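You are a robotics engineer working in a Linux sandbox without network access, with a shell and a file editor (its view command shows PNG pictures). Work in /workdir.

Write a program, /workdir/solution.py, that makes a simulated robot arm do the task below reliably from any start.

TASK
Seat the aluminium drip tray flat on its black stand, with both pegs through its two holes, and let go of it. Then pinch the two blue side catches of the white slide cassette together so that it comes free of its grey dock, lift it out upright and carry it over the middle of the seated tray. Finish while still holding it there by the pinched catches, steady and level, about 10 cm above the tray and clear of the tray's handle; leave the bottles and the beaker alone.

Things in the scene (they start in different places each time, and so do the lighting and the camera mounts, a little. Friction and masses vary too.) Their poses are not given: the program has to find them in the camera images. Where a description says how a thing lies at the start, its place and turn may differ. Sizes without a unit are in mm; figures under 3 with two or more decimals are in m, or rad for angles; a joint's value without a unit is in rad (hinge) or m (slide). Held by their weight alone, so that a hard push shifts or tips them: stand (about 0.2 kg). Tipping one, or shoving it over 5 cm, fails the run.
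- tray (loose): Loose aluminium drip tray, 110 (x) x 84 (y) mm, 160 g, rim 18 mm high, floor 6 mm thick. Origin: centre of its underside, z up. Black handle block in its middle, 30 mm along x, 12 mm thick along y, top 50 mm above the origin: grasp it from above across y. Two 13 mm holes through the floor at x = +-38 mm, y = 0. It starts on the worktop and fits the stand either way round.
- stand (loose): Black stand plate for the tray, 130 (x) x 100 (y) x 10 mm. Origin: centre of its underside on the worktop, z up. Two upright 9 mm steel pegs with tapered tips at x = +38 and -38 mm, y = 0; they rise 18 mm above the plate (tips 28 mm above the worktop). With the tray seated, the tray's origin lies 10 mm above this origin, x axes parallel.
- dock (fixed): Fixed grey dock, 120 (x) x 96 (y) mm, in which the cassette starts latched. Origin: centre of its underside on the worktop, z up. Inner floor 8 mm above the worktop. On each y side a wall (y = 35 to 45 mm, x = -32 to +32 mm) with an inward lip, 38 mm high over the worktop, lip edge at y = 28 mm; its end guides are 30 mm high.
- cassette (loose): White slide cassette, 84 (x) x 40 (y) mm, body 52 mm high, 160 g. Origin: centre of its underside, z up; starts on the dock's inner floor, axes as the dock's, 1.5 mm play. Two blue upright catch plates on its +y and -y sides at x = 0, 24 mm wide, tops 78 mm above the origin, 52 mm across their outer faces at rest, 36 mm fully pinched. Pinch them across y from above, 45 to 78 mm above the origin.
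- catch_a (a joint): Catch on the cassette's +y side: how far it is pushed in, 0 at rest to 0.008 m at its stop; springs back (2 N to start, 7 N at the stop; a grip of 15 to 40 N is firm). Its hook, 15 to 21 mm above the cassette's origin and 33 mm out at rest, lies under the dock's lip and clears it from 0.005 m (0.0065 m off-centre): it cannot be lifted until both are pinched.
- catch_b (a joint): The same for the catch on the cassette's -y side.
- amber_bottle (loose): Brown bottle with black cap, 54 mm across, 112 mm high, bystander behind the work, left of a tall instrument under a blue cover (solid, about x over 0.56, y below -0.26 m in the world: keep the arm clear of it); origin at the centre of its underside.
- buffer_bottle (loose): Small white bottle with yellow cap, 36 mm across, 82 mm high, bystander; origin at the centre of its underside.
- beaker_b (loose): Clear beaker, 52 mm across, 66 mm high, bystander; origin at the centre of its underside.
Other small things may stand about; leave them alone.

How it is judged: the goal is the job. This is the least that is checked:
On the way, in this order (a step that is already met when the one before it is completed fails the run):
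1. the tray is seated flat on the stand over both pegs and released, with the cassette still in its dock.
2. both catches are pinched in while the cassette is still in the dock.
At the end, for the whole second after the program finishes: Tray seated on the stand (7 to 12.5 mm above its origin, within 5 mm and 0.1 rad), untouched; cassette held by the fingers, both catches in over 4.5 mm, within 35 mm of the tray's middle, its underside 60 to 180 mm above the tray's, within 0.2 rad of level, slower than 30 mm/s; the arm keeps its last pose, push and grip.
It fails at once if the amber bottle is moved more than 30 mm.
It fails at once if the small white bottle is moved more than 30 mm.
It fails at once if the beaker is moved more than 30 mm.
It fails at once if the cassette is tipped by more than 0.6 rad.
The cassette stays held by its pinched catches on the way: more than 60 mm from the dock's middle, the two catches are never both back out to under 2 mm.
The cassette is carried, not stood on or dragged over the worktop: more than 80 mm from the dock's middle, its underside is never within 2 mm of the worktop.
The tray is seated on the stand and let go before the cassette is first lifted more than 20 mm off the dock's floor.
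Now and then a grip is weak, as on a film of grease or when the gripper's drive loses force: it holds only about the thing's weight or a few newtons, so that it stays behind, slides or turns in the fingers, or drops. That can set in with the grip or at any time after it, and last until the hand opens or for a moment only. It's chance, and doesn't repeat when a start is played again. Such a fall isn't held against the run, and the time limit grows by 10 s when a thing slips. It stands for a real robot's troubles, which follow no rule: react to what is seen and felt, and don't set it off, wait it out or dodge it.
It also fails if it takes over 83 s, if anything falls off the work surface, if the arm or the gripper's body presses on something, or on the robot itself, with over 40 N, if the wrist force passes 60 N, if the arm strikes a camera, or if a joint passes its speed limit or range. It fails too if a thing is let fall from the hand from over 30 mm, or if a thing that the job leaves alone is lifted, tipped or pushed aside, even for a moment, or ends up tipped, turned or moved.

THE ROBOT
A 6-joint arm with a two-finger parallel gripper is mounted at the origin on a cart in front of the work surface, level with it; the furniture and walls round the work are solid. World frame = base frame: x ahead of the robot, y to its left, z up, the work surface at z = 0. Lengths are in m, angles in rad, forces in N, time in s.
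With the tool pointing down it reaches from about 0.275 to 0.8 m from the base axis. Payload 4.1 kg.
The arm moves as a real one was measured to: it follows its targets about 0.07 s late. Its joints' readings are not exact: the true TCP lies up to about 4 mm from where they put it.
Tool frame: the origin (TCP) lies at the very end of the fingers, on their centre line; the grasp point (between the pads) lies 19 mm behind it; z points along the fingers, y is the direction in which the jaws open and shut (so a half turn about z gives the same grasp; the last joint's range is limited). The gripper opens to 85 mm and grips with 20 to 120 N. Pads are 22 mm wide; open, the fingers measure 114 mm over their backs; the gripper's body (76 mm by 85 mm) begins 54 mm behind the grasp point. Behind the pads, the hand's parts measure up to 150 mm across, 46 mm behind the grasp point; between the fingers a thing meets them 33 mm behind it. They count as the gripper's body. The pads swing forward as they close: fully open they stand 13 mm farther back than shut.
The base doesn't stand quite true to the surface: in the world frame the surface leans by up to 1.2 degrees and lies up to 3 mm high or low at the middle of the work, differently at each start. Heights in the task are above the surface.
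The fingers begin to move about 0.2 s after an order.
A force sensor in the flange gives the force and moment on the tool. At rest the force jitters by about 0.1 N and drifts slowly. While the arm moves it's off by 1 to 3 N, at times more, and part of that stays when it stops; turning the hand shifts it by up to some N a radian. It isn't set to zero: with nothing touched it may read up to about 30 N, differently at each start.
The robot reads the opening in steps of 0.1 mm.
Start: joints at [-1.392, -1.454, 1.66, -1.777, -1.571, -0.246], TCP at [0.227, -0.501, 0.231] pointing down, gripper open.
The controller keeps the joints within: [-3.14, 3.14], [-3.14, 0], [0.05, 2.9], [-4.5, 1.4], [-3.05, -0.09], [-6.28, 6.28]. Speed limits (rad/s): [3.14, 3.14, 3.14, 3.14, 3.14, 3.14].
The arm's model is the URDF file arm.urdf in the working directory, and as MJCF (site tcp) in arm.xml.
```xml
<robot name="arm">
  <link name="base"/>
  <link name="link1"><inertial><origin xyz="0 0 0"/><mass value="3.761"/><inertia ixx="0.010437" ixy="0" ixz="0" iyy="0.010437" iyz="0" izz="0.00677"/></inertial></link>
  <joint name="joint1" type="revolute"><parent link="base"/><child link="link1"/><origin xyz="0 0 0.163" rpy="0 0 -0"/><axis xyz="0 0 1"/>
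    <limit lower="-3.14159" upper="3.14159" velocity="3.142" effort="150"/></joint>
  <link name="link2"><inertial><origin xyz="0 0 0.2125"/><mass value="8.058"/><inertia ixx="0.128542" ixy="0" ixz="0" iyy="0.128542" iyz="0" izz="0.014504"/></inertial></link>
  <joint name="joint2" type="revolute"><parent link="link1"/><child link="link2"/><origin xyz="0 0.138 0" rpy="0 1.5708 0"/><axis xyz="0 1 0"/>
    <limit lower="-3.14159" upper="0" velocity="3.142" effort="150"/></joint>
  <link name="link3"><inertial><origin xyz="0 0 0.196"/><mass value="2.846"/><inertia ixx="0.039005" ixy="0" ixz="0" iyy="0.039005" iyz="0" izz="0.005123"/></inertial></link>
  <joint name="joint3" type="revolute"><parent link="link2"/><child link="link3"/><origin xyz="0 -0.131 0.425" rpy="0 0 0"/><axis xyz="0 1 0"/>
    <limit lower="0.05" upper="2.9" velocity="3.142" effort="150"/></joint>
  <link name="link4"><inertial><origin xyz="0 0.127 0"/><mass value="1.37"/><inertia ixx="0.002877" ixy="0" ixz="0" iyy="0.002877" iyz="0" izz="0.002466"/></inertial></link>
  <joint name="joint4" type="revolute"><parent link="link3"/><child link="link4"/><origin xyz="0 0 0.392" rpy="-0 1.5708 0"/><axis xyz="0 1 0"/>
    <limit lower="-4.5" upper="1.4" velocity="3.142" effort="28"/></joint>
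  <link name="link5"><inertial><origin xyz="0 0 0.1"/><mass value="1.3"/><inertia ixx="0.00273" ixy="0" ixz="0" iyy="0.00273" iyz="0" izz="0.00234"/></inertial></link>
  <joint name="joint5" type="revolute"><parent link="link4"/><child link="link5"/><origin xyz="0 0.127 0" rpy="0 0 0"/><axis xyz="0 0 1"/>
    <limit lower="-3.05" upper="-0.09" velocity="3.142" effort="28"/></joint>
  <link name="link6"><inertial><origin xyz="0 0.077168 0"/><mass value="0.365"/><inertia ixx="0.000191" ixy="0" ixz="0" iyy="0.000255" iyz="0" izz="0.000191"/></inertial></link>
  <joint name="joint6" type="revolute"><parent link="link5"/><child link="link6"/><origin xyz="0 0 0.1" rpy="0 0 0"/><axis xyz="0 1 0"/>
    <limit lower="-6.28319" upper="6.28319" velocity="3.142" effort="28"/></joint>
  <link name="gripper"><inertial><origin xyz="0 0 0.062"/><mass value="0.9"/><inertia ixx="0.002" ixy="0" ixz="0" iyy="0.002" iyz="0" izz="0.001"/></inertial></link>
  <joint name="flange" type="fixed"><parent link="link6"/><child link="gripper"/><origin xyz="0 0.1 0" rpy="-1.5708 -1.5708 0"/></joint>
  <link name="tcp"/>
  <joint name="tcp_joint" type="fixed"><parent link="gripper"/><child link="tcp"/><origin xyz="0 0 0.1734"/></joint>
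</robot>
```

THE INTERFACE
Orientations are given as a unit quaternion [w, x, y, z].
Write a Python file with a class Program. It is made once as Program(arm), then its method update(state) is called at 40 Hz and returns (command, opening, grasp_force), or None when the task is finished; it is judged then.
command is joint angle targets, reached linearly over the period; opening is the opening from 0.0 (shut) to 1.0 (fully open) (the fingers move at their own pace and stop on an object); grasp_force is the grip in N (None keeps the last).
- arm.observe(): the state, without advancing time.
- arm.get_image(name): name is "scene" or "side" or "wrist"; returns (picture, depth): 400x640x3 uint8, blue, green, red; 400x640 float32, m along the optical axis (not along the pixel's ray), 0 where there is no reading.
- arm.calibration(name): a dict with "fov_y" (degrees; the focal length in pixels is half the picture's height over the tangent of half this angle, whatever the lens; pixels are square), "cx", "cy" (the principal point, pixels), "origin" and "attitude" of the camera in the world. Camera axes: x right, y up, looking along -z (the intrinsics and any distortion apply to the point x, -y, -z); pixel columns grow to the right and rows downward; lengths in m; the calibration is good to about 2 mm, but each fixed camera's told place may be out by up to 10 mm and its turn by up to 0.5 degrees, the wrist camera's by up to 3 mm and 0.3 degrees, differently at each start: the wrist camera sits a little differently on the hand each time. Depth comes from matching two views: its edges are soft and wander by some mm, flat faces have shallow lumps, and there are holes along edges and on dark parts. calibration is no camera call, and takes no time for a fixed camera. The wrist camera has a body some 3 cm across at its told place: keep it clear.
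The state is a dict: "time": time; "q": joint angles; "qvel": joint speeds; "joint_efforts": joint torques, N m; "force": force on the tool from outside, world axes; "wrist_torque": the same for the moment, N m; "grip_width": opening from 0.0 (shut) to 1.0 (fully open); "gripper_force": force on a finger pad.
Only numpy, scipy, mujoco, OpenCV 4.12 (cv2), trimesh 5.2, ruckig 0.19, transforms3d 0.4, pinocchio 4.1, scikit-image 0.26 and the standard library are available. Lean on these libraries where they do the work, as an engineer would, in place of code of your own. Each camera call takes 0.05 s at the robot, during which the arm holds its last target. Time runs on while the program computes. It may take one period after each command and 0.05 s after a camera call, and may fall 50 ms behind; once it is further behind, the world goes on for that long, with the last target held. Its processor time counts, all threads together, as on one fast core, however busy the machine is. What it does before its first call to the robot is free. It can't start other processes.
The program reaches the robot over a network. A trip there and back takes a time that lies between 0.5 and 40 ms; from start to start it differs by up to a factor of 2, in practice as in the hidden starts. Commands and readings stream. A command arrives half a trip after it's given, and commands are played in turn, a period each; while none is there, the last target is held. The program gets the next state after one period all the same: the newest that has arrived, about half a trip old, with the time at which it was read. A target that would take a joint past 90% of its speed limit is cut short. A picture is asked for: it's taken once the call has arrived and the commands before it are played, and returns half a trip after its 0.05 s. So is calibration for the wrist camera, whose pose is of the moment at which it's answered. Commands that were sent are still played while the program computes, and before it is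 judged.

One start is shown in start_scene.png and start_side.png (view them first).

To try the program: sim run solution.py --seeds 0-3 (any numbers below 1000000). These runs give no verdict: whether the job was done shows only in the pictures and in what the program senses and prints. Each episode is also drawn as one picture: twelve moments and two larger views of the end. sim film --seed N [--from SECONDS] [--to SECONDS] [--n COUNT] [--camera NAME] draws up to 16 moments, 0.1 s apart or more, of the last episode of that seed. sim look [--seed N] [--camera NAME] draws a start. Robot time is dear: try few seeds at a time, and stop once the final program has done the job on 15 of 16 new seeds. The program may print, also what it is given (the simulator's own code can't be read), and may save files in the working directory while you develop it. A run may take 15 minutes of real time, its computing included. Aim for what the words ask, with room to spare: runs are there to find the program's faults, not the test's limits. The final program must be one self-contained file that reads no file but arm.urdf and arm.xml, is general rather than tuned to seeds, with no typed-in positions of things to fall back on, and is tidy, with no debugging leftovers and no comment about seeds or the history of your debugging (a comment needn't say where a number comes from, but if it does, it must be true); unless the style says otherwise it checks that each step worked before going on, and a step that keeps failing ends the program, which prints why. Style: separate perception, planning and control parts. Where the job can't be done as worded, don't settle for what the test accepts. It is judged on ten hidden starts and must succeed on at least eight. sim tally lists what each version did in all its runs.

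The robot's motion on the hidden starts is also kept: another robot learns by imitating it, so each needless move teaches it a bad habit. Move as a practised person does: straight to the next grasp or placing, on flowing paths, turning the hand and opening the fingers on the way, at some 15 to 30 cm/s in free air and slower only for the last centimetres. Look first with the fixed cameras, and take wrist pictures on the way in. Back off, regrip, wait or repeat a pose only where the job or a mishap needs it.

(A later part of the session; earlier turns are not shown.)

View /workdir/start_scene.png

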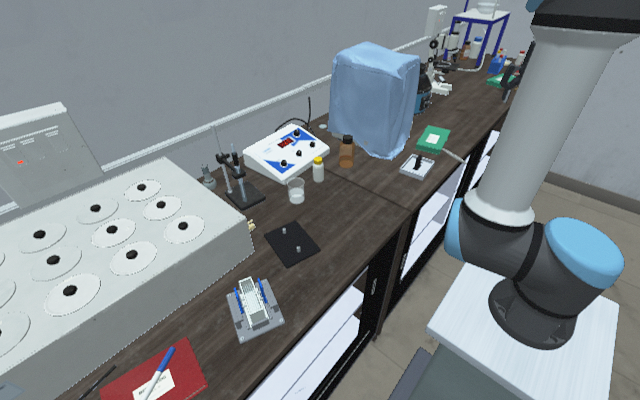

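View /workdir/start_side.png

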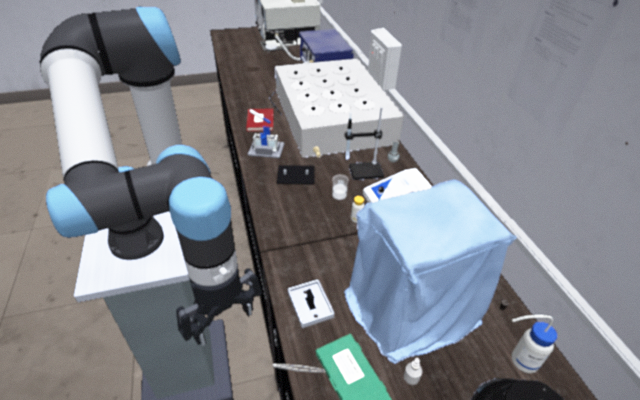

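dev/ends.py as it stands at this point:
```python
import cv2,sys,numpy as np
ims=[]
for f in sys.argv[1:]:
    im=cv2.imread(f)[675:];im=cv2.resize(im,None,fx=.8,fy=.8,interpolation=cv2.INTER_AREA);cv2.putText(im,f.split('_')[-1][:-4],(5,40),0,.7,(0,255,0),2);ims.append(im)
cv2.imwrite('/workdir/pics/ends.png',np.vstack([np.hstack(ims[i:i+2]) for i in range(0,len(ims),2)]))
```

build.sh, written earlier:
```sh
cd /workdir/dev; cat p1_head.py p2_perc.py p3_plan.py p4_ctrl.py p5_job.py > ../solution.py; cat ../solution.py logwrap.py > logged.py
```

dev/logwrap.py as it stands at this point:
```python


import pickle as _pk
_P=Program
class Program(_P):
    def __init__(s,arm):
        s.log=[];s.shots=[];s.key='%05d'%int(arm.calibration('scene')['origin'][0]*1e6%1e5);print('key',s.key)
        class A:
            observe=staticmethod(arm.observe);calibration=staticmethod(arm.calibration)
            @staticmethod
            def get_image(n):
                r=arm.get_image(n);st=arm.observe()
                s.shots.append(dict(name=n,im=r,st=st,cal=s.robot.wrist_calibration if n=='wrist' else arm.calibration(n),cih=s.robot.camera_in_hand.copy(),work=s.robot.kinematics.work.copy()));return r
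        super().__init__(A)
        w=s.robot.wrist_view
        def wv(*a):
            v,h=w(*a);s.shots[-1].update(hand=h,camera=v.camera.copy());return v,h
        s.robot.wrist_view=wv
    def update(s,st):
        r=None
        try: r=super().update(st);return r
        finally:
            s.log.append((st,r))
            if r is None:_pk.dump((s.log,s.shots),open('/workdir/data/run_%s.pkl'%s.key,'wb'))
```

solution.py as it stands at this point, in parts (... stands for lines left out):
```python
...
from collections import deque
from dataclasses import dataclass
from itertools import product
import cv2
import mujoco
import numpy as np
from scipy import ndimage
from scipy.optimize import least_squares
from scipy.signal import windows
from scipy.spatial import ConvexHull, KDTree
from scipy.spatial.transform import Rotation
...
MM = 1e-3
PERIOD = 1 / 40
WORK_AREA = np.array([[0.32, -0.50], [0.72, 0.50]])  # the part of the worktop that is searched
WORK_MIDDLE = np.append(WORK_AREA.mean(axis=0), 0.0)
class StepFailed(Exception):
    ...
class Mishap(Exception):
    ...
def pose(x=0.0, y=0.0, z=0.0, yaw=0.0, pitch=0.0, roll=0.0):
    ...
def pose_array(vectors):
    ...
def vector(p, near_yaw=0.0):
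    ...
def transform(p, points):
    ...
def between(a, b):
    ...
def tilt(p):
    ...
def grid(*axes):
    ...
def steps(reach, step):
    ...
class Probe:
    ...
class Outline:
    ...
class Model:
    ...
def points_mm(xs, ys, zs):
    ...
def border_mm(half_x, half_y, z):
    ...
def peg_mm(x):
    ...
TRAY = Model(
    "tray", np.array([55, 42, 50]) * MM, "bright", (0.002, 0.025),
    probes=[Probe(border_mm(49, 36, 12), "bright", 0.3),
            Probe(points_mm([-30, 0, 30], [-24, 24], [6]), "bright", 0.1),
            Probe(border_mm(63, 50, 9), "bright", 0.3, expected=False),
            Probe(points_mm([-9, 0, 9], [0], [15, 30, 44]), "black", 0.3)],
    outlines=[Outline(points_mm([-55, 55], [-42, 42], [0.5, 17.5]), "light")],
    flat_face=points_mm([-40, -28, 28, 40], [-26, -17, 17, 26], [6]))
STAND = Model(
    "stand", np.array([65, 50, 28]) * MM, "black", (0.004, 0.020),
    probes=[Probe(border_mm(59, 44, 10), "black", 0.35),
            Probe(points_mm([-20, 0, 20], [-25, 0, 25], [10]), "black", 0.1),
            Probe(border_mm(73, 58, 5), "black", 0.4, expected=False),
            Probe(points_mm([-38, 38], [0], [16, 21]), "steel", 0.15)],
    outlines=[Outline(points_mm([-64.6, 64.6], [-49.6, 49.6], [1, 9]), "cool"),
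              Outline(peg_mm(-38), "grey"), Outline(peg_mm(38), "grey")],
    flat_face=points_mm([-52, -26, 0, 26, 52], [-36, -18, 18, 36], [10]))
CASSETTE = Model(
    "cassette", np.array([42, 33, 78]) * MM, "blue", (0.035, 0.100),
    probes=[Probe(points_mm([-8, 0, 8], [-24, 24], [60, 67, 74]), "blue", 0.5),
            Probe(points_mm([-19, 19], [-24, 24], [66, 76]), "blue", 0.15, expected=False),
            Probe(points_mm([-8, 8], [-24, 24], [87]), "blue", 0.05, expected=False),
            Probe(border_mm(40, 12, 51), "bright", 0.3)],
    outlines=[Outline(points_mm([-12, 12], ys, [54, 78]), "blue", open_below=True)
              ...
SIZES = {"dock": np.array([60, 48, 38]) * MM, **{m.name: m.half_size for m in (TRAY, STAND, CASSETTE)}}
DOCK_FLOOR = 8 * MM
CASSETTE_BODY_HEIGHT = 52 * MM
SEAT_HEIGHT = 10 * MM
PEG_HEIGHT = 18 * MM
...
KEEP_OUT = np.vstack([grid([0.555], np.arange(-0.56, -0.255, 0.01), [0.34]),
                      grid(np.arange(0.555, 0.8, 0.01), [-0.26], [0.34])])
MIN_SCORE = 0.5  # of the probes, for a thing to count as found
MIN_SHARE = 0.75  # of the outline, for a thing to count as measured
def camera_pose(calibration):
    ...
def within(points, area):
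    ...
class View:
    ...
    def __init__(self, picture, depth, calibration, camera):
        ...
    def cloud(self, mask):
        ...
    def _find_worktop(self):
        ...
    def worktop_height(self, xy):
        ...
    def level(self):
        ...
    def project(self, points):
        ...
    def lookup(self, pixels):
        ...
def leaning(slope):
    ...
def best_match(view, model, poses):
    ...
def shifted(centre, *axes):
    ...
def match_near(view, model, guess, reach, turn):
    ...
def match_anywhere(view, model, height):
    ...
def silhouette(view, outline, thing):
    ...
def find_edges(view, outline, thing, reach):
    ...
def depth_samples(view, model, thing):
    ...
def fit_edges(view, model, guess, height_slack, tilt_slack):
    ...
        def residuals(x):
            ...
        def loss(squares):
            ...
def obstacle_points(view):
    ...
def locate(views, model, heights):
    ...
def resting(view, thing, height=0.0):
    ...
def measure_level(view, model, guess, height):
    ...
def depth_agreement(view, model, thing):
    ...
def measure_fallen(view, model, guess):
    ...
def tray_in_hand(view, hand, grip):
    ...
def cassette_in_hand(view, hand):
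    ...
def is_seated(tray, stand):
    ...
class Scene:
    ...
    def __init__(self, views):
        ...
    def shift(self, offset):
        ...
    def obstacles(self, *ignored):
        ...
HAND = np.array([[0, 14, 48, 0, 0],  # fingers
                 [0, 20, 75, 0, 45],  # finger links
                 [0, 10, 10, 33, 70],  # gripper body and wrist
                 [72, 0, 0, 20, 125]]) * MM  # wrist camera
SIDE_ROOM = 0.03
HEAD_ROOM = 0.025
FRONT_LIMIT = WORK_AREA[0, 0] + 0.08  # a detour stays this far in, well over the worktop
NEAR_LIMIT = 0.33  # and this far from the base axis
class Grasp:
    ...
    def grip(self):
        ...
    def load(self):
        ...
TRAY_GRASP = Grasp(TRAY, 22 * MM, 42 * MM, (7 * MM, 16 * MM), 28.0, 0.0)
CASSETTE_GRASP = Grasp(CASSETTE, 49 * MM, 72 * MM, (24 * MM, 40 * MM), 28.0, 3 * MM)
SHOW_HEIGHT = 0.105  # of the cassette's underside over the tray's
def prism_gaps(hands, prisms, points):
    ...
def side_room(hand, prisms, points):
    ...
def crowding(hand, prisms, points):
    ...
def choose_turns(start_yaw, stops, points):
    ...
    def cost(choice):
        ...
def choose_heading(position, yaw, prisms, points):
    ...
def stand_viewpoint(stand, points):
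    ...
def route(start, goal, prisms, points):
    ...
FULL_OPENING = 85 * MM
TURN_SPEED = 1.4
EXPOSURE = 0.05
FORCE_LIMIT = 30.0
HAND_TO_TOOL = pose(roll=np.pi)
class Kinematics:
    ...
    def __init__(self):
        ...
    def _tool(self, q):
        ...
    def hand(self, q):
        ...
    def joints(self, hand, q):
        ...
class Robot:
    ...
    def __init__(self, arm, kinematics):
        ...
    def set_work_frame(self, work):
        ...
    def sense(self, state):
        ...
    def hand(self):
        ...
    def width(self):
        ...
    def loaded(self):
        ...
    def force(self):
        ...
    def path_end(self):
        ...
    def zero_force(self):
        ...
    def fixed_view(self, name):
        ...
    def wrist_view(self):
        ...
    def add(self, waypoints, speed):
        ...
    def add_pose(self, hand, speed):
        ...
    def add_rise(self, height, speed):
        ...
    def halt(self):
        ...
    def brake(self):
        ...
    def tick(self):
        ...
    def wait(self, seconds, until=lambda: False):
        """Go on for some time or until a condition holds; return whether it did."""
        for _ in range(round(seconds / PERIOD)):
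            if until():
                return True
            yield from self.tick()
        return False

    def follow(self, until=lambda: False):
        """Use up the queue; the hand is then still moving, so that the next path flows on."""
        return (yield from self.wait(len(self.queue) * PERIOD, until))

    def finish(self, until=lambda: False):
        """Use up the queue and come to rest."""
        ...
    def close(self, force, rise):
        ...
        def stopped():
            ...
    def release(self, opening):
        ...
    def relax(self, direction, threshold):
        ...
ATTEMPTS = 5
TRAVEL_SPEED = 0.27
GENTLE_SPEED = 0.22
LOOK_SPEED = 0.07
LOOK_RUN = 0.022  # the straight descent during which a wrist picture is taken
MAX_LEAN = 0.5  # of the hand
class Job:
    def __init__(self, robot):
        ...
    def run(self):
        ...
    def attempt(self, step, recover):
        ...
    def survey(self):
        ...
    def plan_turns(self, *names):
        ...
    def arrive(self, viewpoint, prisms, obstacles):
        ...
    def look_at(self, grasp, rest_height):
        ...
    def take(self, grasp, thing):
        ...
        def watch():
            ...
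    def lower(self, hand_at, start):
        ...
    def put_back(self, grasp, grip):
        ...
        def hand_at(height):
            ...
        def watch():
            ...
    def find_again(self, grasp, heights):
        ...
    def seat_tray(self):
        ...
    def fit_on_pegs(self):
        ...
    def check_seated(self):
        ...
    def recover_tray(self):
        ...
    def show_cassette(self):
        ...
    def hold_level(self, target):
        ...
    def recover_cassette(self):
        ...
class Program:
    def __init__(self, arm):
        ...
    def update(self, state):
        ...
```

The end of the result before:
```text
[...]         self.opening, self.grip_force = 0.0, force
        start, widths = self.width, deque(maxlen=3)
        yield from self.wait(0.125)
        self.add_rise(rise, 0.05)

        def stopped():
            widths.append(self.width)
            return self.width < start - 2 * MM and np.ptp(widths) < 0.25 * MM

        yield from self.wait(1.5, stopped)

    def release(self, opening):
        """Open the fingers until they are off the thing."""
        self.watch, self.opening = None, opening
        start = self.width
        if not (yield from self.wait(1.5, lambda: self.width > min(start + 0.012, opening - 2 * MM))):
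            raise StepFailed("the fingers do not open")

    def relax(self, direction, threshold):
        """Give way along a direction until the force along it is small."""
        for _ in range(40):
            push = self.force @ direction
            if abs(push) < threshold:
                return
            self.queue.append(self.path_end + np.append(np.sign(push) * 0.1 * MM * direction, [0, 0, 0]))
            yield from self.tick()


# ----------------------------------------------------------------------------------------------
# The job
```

```bash
cd /workdir/dev; python - <<'E'
s=open('p4_ctrl.py').read()
s=s.replace('def follow(self, until=lambda: False):','def follow(self):').replace('return (yield from self.wait(len(self.queue) * PERIOD, until))','yield from self.wait(len(self.queue) * PERIOD)')
open('p4_ctrl.py','w').write(s)
E
sh build.sh; cd ..; sim run solution.py --seeds 2000-2007 | grep -v -E 'drawn|printed';  sim run solution.py --seeds 2008-2015 | grep -v -E 'drawn|printed'; python dev/ends.py $(ls pics/film_*_200[0-7].png); mv pics/ends.png pics/ends_a.png; python dev/ends.py $(ls pics/film_*_200[89].png pics/film_*_201[0-5].png)
```

View /workdir/pics/ends_a.png

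View /workdir/pics/ends.png

```text
seed 2000: ran (27.14 s, 1.02 s of it while the program computed)
  peaks (forces smoothed over 0.04 s; joint_speed as a share of its limit): {'wrist_N': 38.46, 'joint_speed': 0.29}
    At 15.9 s: the cassette is slipping in the fingers.
    Done: the tray is seated and the cassette is held over it.
seed 2001: ran (13.54 s, 0.3 s of it while the program computed)
  peaks (forces smoothed over 0.04 s; joint_speed as a share of its limit): {'wrist_N': 19.06, 'joint_speed': 0.19}
    Done: the tray is seated and the cassette is held over it.
seed 2002: stopped at 2.00 s: the arm or the gripper's body pressed on something with over 40 N (gripper body on fine_scale_c0) (2.0 s, 0.33 s of it while the program computed)
  peaks (forces smoothed over 0.04 s; joint_speed as a share of its limit): {'wrist_N': 39.24, 'joint_speed': 0.37}
seed 2003: ran (16.93 s, 0.31 s of it while the program computed)
  peaks (forces smoothed over 0.04 s; joint_speed as a share of its limit): {'wrist_N': 19.08, 'joint_speed': 0.35}
    Done: the tray is seated and the cassette is held over it.
seed 2004: ran (13.59 s, 0.32 s of it while the program computed)
  peaks (forces smoothed over 0.04 s; joint_speed as a share of its limit): {'wrist_N': 21.4, 'joint_speed': 0.51}
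    Done: the tray is seated and the cassette is held over it.
seed 2005: ran (18.25 s, 0.3 s of it while the program computed)
  peaks (forces smoothed over 0.04 s; joint_speed as a share of its limit): {'wrist_N': 20.33, 'joint_speed': 0.26}
    Done: the tray is seated and the cassette is held over it.
seed 2006: ran (17.11 s, 0.26 s of it while the program computed)
  peaks (forces smoothed over 0.04 s; joint_speed as a share of its limit): {'wrist_N': 18.9, 'joint_speed': 0.32}
    Done: the tray is seated and the cassette is held over it.
seed 2007: ran (16.97 s, 0.32 s of it while the program computed)
  peaks (forces smoothed over 0.04 s; joint_speed as a share of its limit): {'wrist_N': 22.25, 'joint_speed': 0.25}
    Done: the tray is seated and the cassette is held over it.
8 run
seed 2008: ran (14.9 s, 0.35 s of it while the program computed)
  peaks (forces smoothed over 0.04 s; joint_speed as a share of its limit): {'wrist_N': 21.79, 'joint_speed': 0.33}
    Done: the tray is seated and the cassette is held over it.
seed 2009: ran (15.16 s, 0.31 s of it while the program computed)
  peaks (forces smoothed over 0.04 s; joint_speed as a share of its limit): {'wrist_N': 19.95, 'joint_speed': 0.56}
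    Done: the tray is seated and the cassette is held over it.
seed 2010: ran (15.89 s, 0.32 s of it while the program computed)
  peaks (forces smoothed over 0.04 s; joint_speed as a share of its limit): {'wrist_N': 20.71, 'joint_speed': 0.32}
    Done: the tray is seated and the cassette is held over it.
seed 2011: ran (34.2 s, 0.69 s of it while the program computed)
  peaks (forces smoothed over 0.04 s; joint_speed as a share of its limit): {'wrist_N': 21.13, 'joint_speed': 0.58}
    At 6.0 s: the wrist camera does not show the stand.
    At 14.8 s: the wrist camera does not show the stand.
    Done: the tray is seated and the cassette is held over it.
seed 2012: ran (13.96 s, 0.26 s of it while the program computed)
  peaks (forces smoothed over 0.04 s; joint_speed as a share of its limit): {'wrist_N': 21.42, 'joint_speed': 0.2}
    Done: the tray is seated and the cassette is held over it.
seed 2013: ran (16.12 s, 0.32 s of it while the program computed)
  peaks (forces smoothed over 0.04 s; joint_speed as a share of its limit): {'wrist_N': 24.95, 'joint_speed': 0.37}
    Done: the tray is seated and the cassette is held over it.
seed 2014: ran (17.62 s, 0.3 s of it while the program computed)
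  peaks (forces smoothed over 0.04 s; joint_speed as a share of its limit): {'wrist_N': 22.42, 'joint_speed': 0.23}
    Done: the tray is seated and the cassette is held over it.
seed 2015: ran (17.3 s, 0.3 s of it while the program computed)
  peaks (forces smoothed over 0.04 s; joint_speed as a share of its limit): {'wrist_N': 21.11, 'joint_speed': 0.28}
    Done: the tray is seated and the cassette is held over it.
8 run
```

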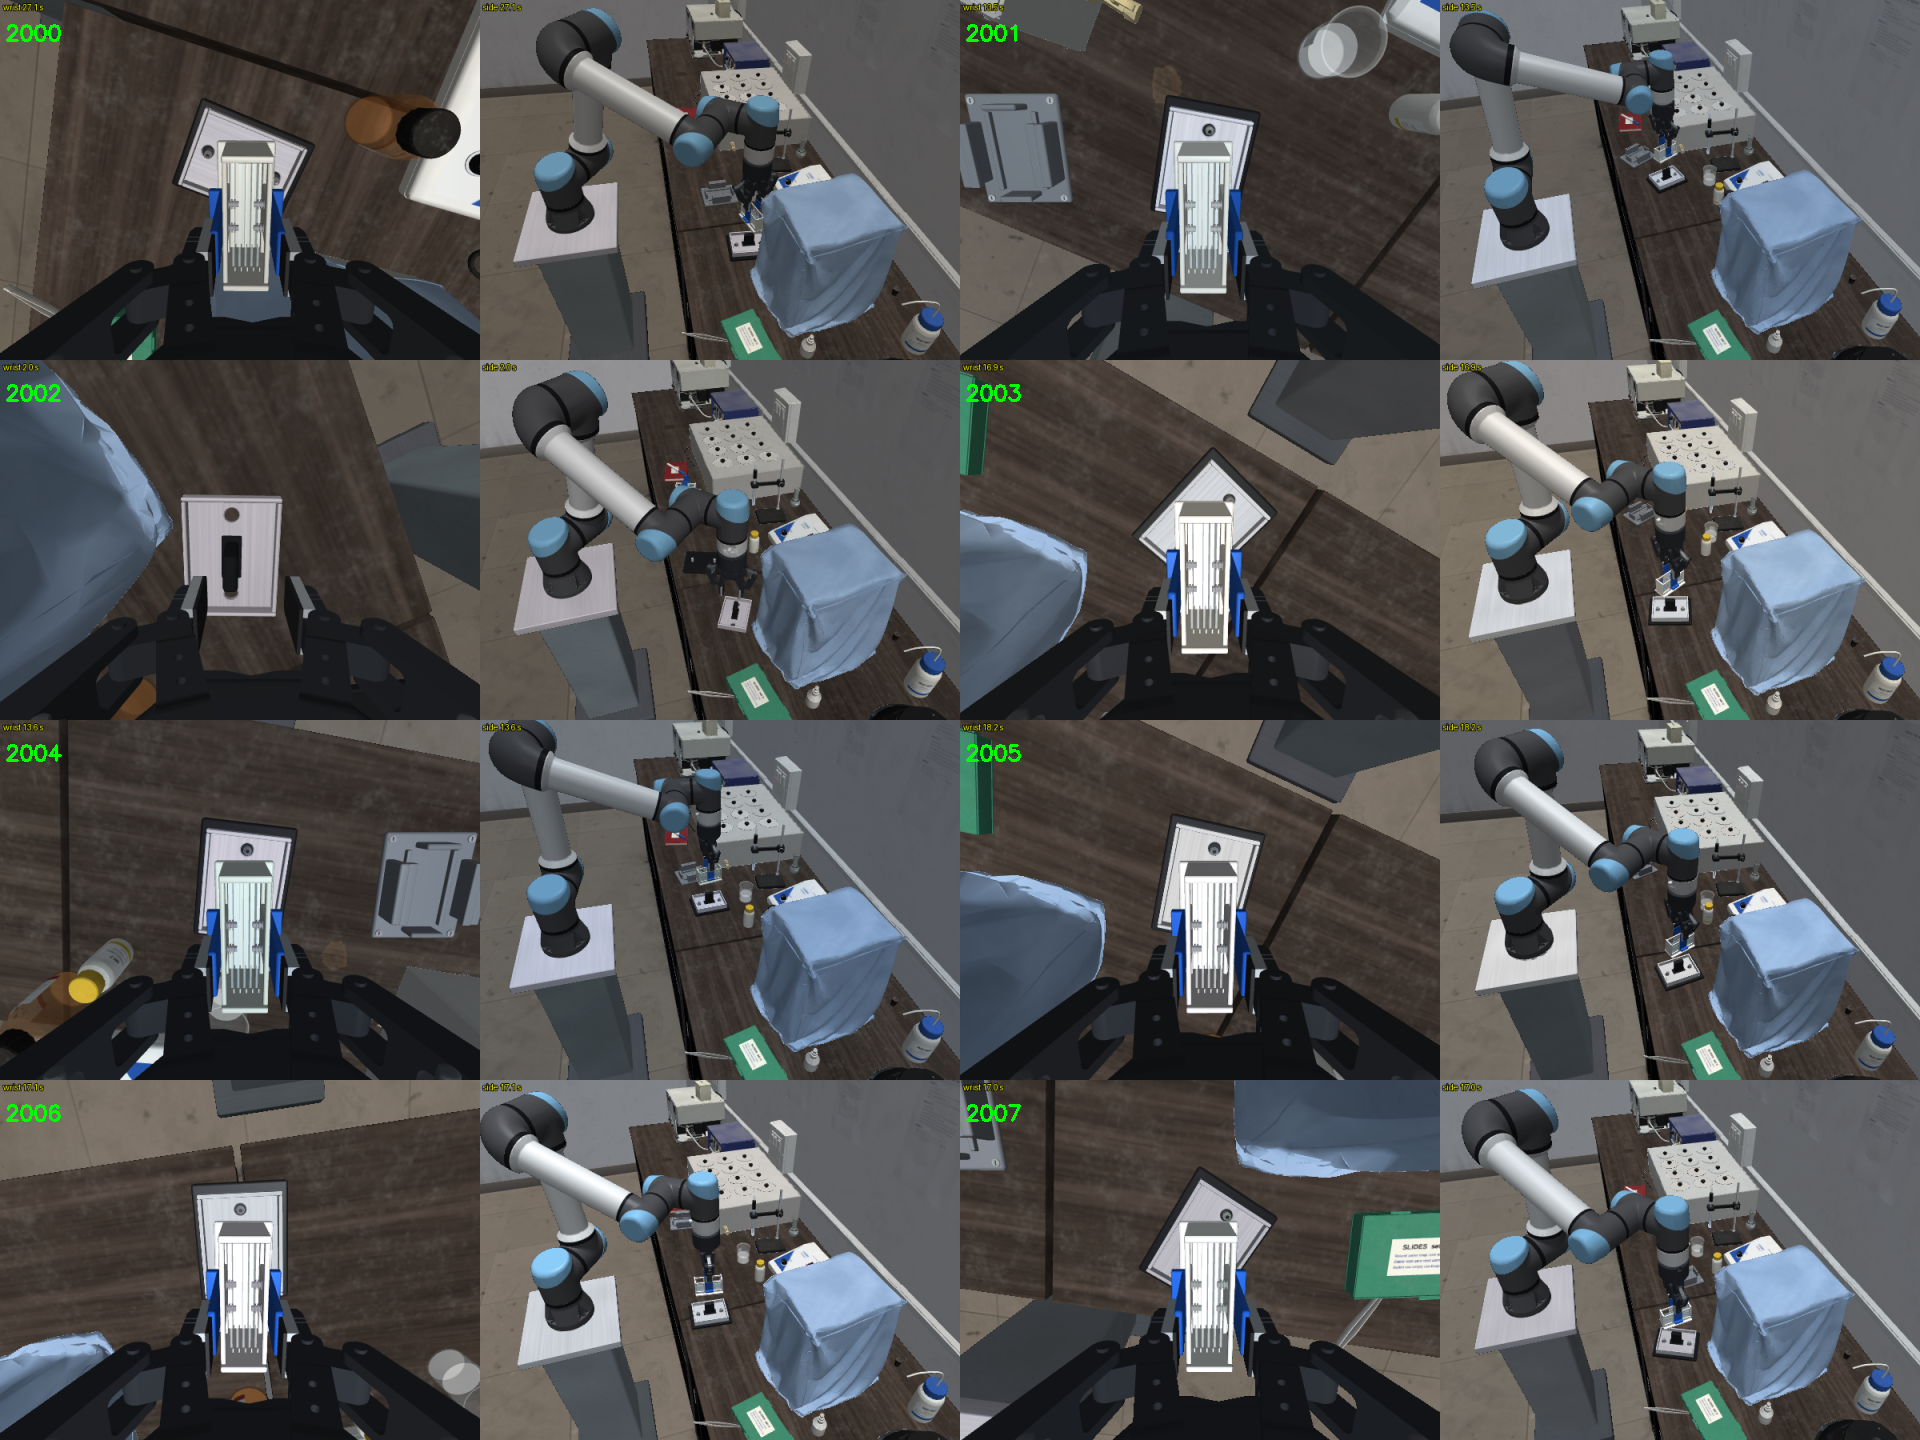

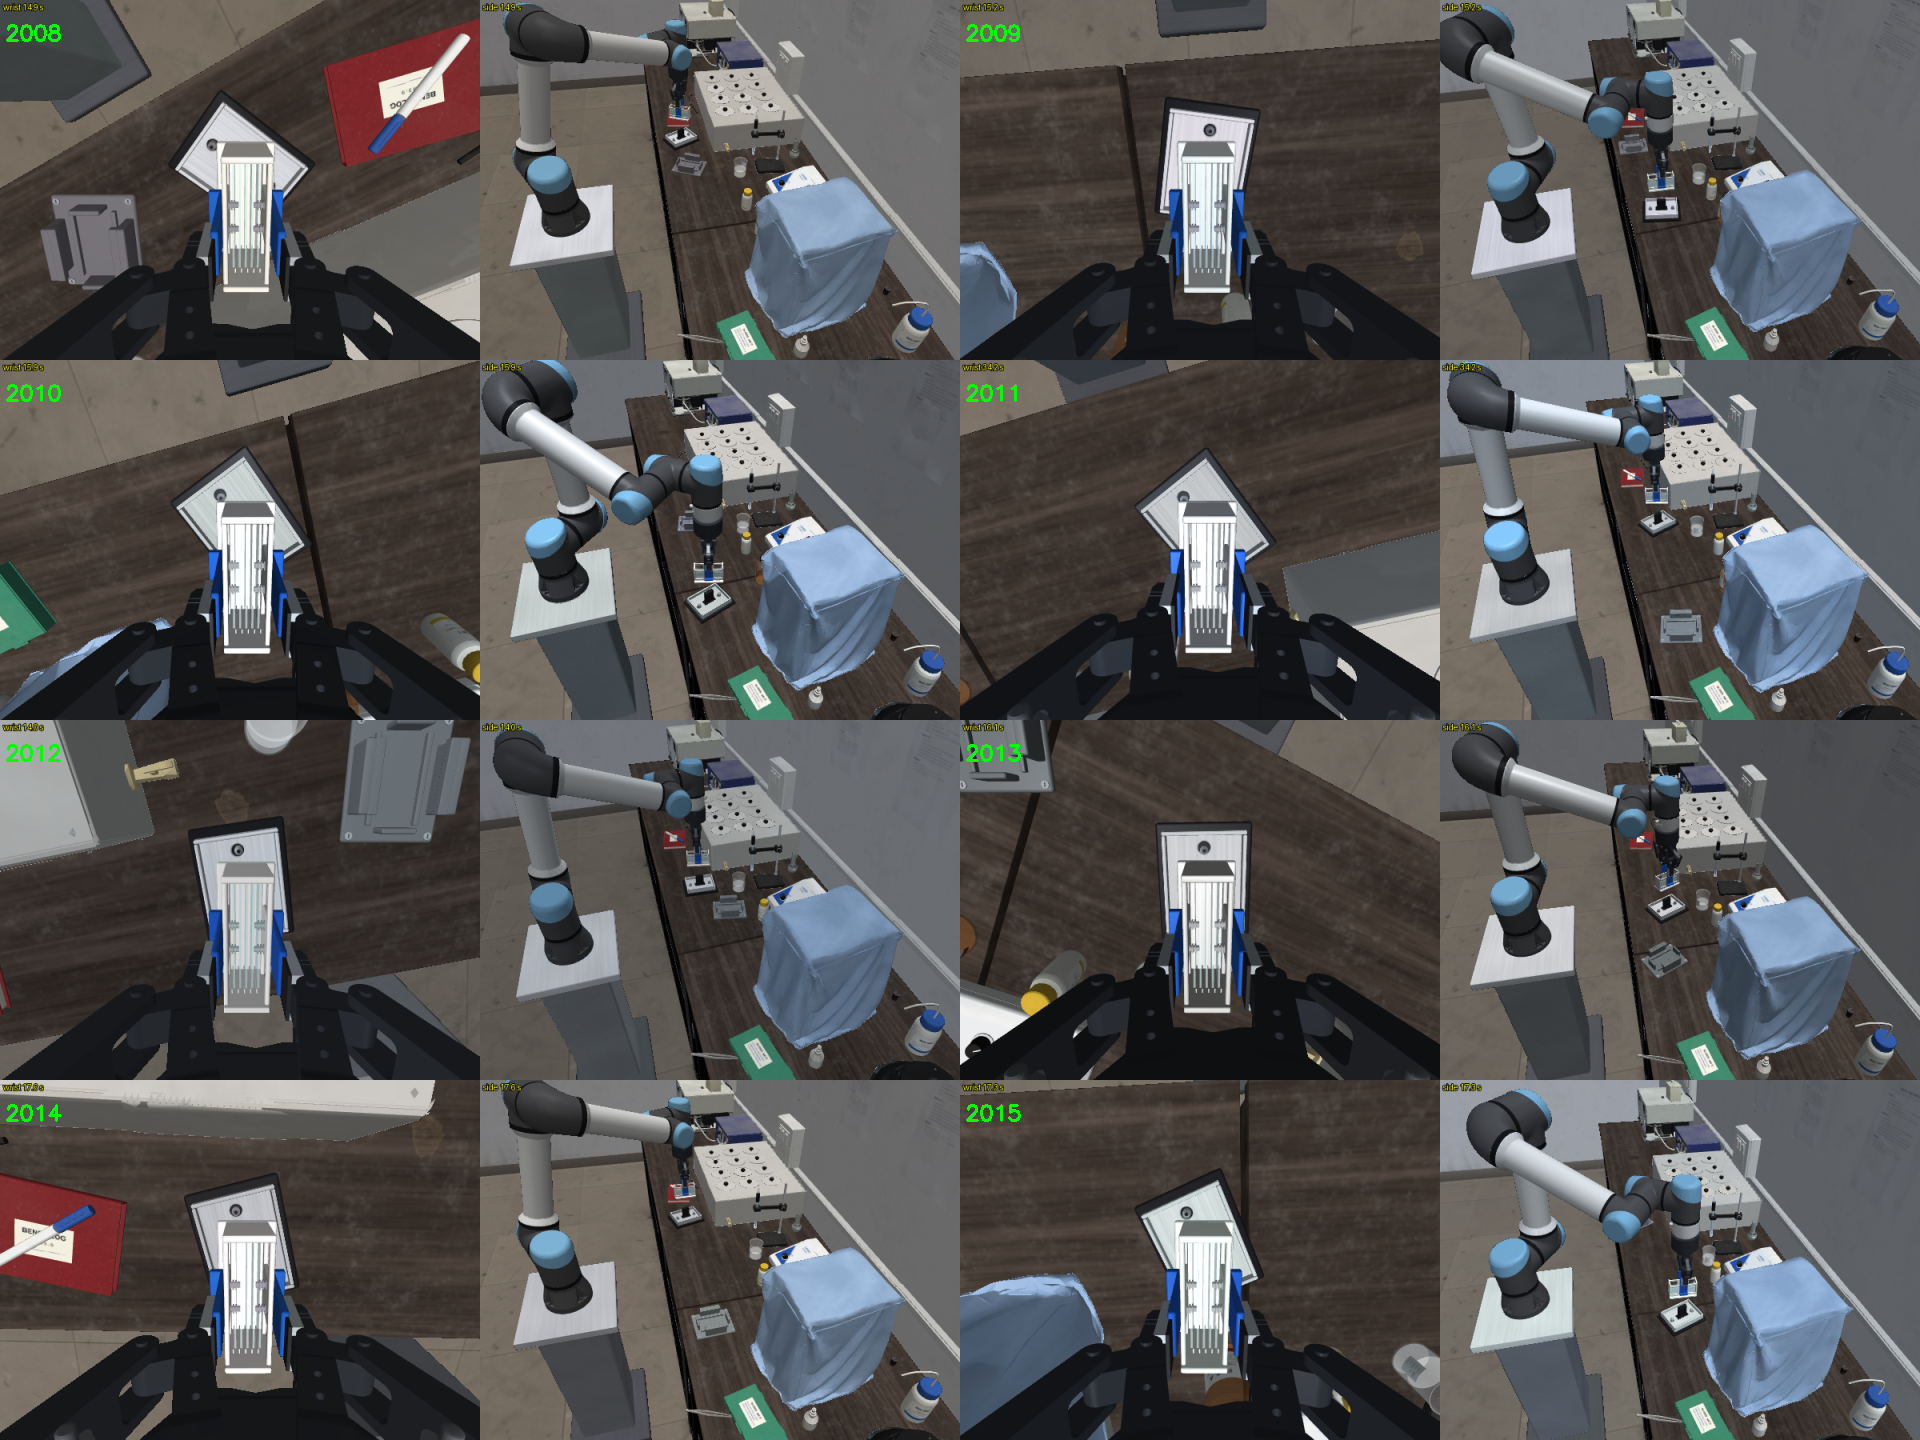

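```bash
cd /workdir; sed -i 's/if r is None:_pk/if r is None or (s.key not in ("",) and st["time"]<2.2 and len(s.log)%4==0 and len(s.shots)<4 and st["time"]>1.85 and TRACE):_pk/' dev/logwrap.py; echo "TRACE=True" >> dev/logwrap.py; sh dev/build.sh; sim run dev/logged.py --seeds 2000,2002,2011 | grep -v drawn; sed -i 's/^TRACE=True/TRACE=False/' dev/logwrap.py
```

```text
seed 2000: ran (18.65 s, 0.42 s of it while the program computed)
  peaks (forces smoothed over 0.04 s; joint_speed as a share of its limit): {'wrist_N': 33.9, 'joint_speed': 0.29}
  printed:
    key 35773
    grip [ -0.6   0.  -22.1   2.7 -13.5 -16.4] gap 0.2
    seated [ 1.3 -0.6  9.8 -1.   1.8 -9.2] 0.98
    cassette grip [-12.8   0.  -42.4   0.  205.2   0. ] 0.030795081967213117
    The cassette has moved in the fingers; making up for it.
    cassette grip [  1.2   0.  -52.6   0.  -11.    0. ] 0.030795081967213117
    The cassette has moved in the fingers; making up for it.
    cassette grip [  1.5   0.  -52.6   0.  -13.    0. ] 0.030795081967213117
    Done: the tray is seated and the cassette is held over it.
seed 2002: stopped at 2.03 s: the arm or the gripper's body pressed on something with over 40 N (gripper body on fine_scale_c0) (2.03 s, 0.36 s of it while the program computed)
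  peaks (forces smoothed over 0.04 s; joint_speed as a share of its limit): {'wrist_N': 39.24, 'joint_speed': 0.37}
  printed:
    key 20639
seed 2011: ran (42.54 s, 1.18 s of it while the program computed)
  peaks (forces smoothed over 0.04 s; joint_speed as a share of its limit): {'wrist_N': 10.11, 'joint_speed': 0.58}
  printed:
    key 27427
    At 6.0 s: the wrist camera does not show the stand.
      measured [ 5.330e+02  4.000e+00  1.000e+00 -1.294e+03  4.000e+00 -2.000e+00] guess [ 5.330e+02  4.000e+00  1.000e+00 -1.294e+03  0.000e+00 -0.000e+00]
    At 14.8 s: the wrist camera does not show the stand.
      measured [  533.     4.     2. -1293.     3.    -2.] guess [ 5.330e+02  4.000e+00  1.000e+00 -1.293e+03  1.000e+00 -0.000e+00]
    At 23.5 s: the wrist camera does not show the stand.
      measured [ 5.330e+02  4.000e+00  1.000e+00 -1.294e+03  2.000e+00 -1.000e+00] guess [ 5.330e+02  4.000e+00  1.000e+00 -1.292e+03  0.000e+00 -0.000e+00]
    At 32.3 s: the wrist camera does not show the stand.
      measured [ 5.330e+02  3.000e+00  1.000e+00 -1.293e+03  4.000e+00 -2.000e+00] guess [ 5.330e+02  4.000e+00  1.000e+00 -1.292e+03  1.000e+00 -0.000e+00]
    At 41.0 s: the wrist camera does not show the stand.
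    Stopped: 5 attempts failed, the last because the wrist camera does not show the stand.
3 run
```

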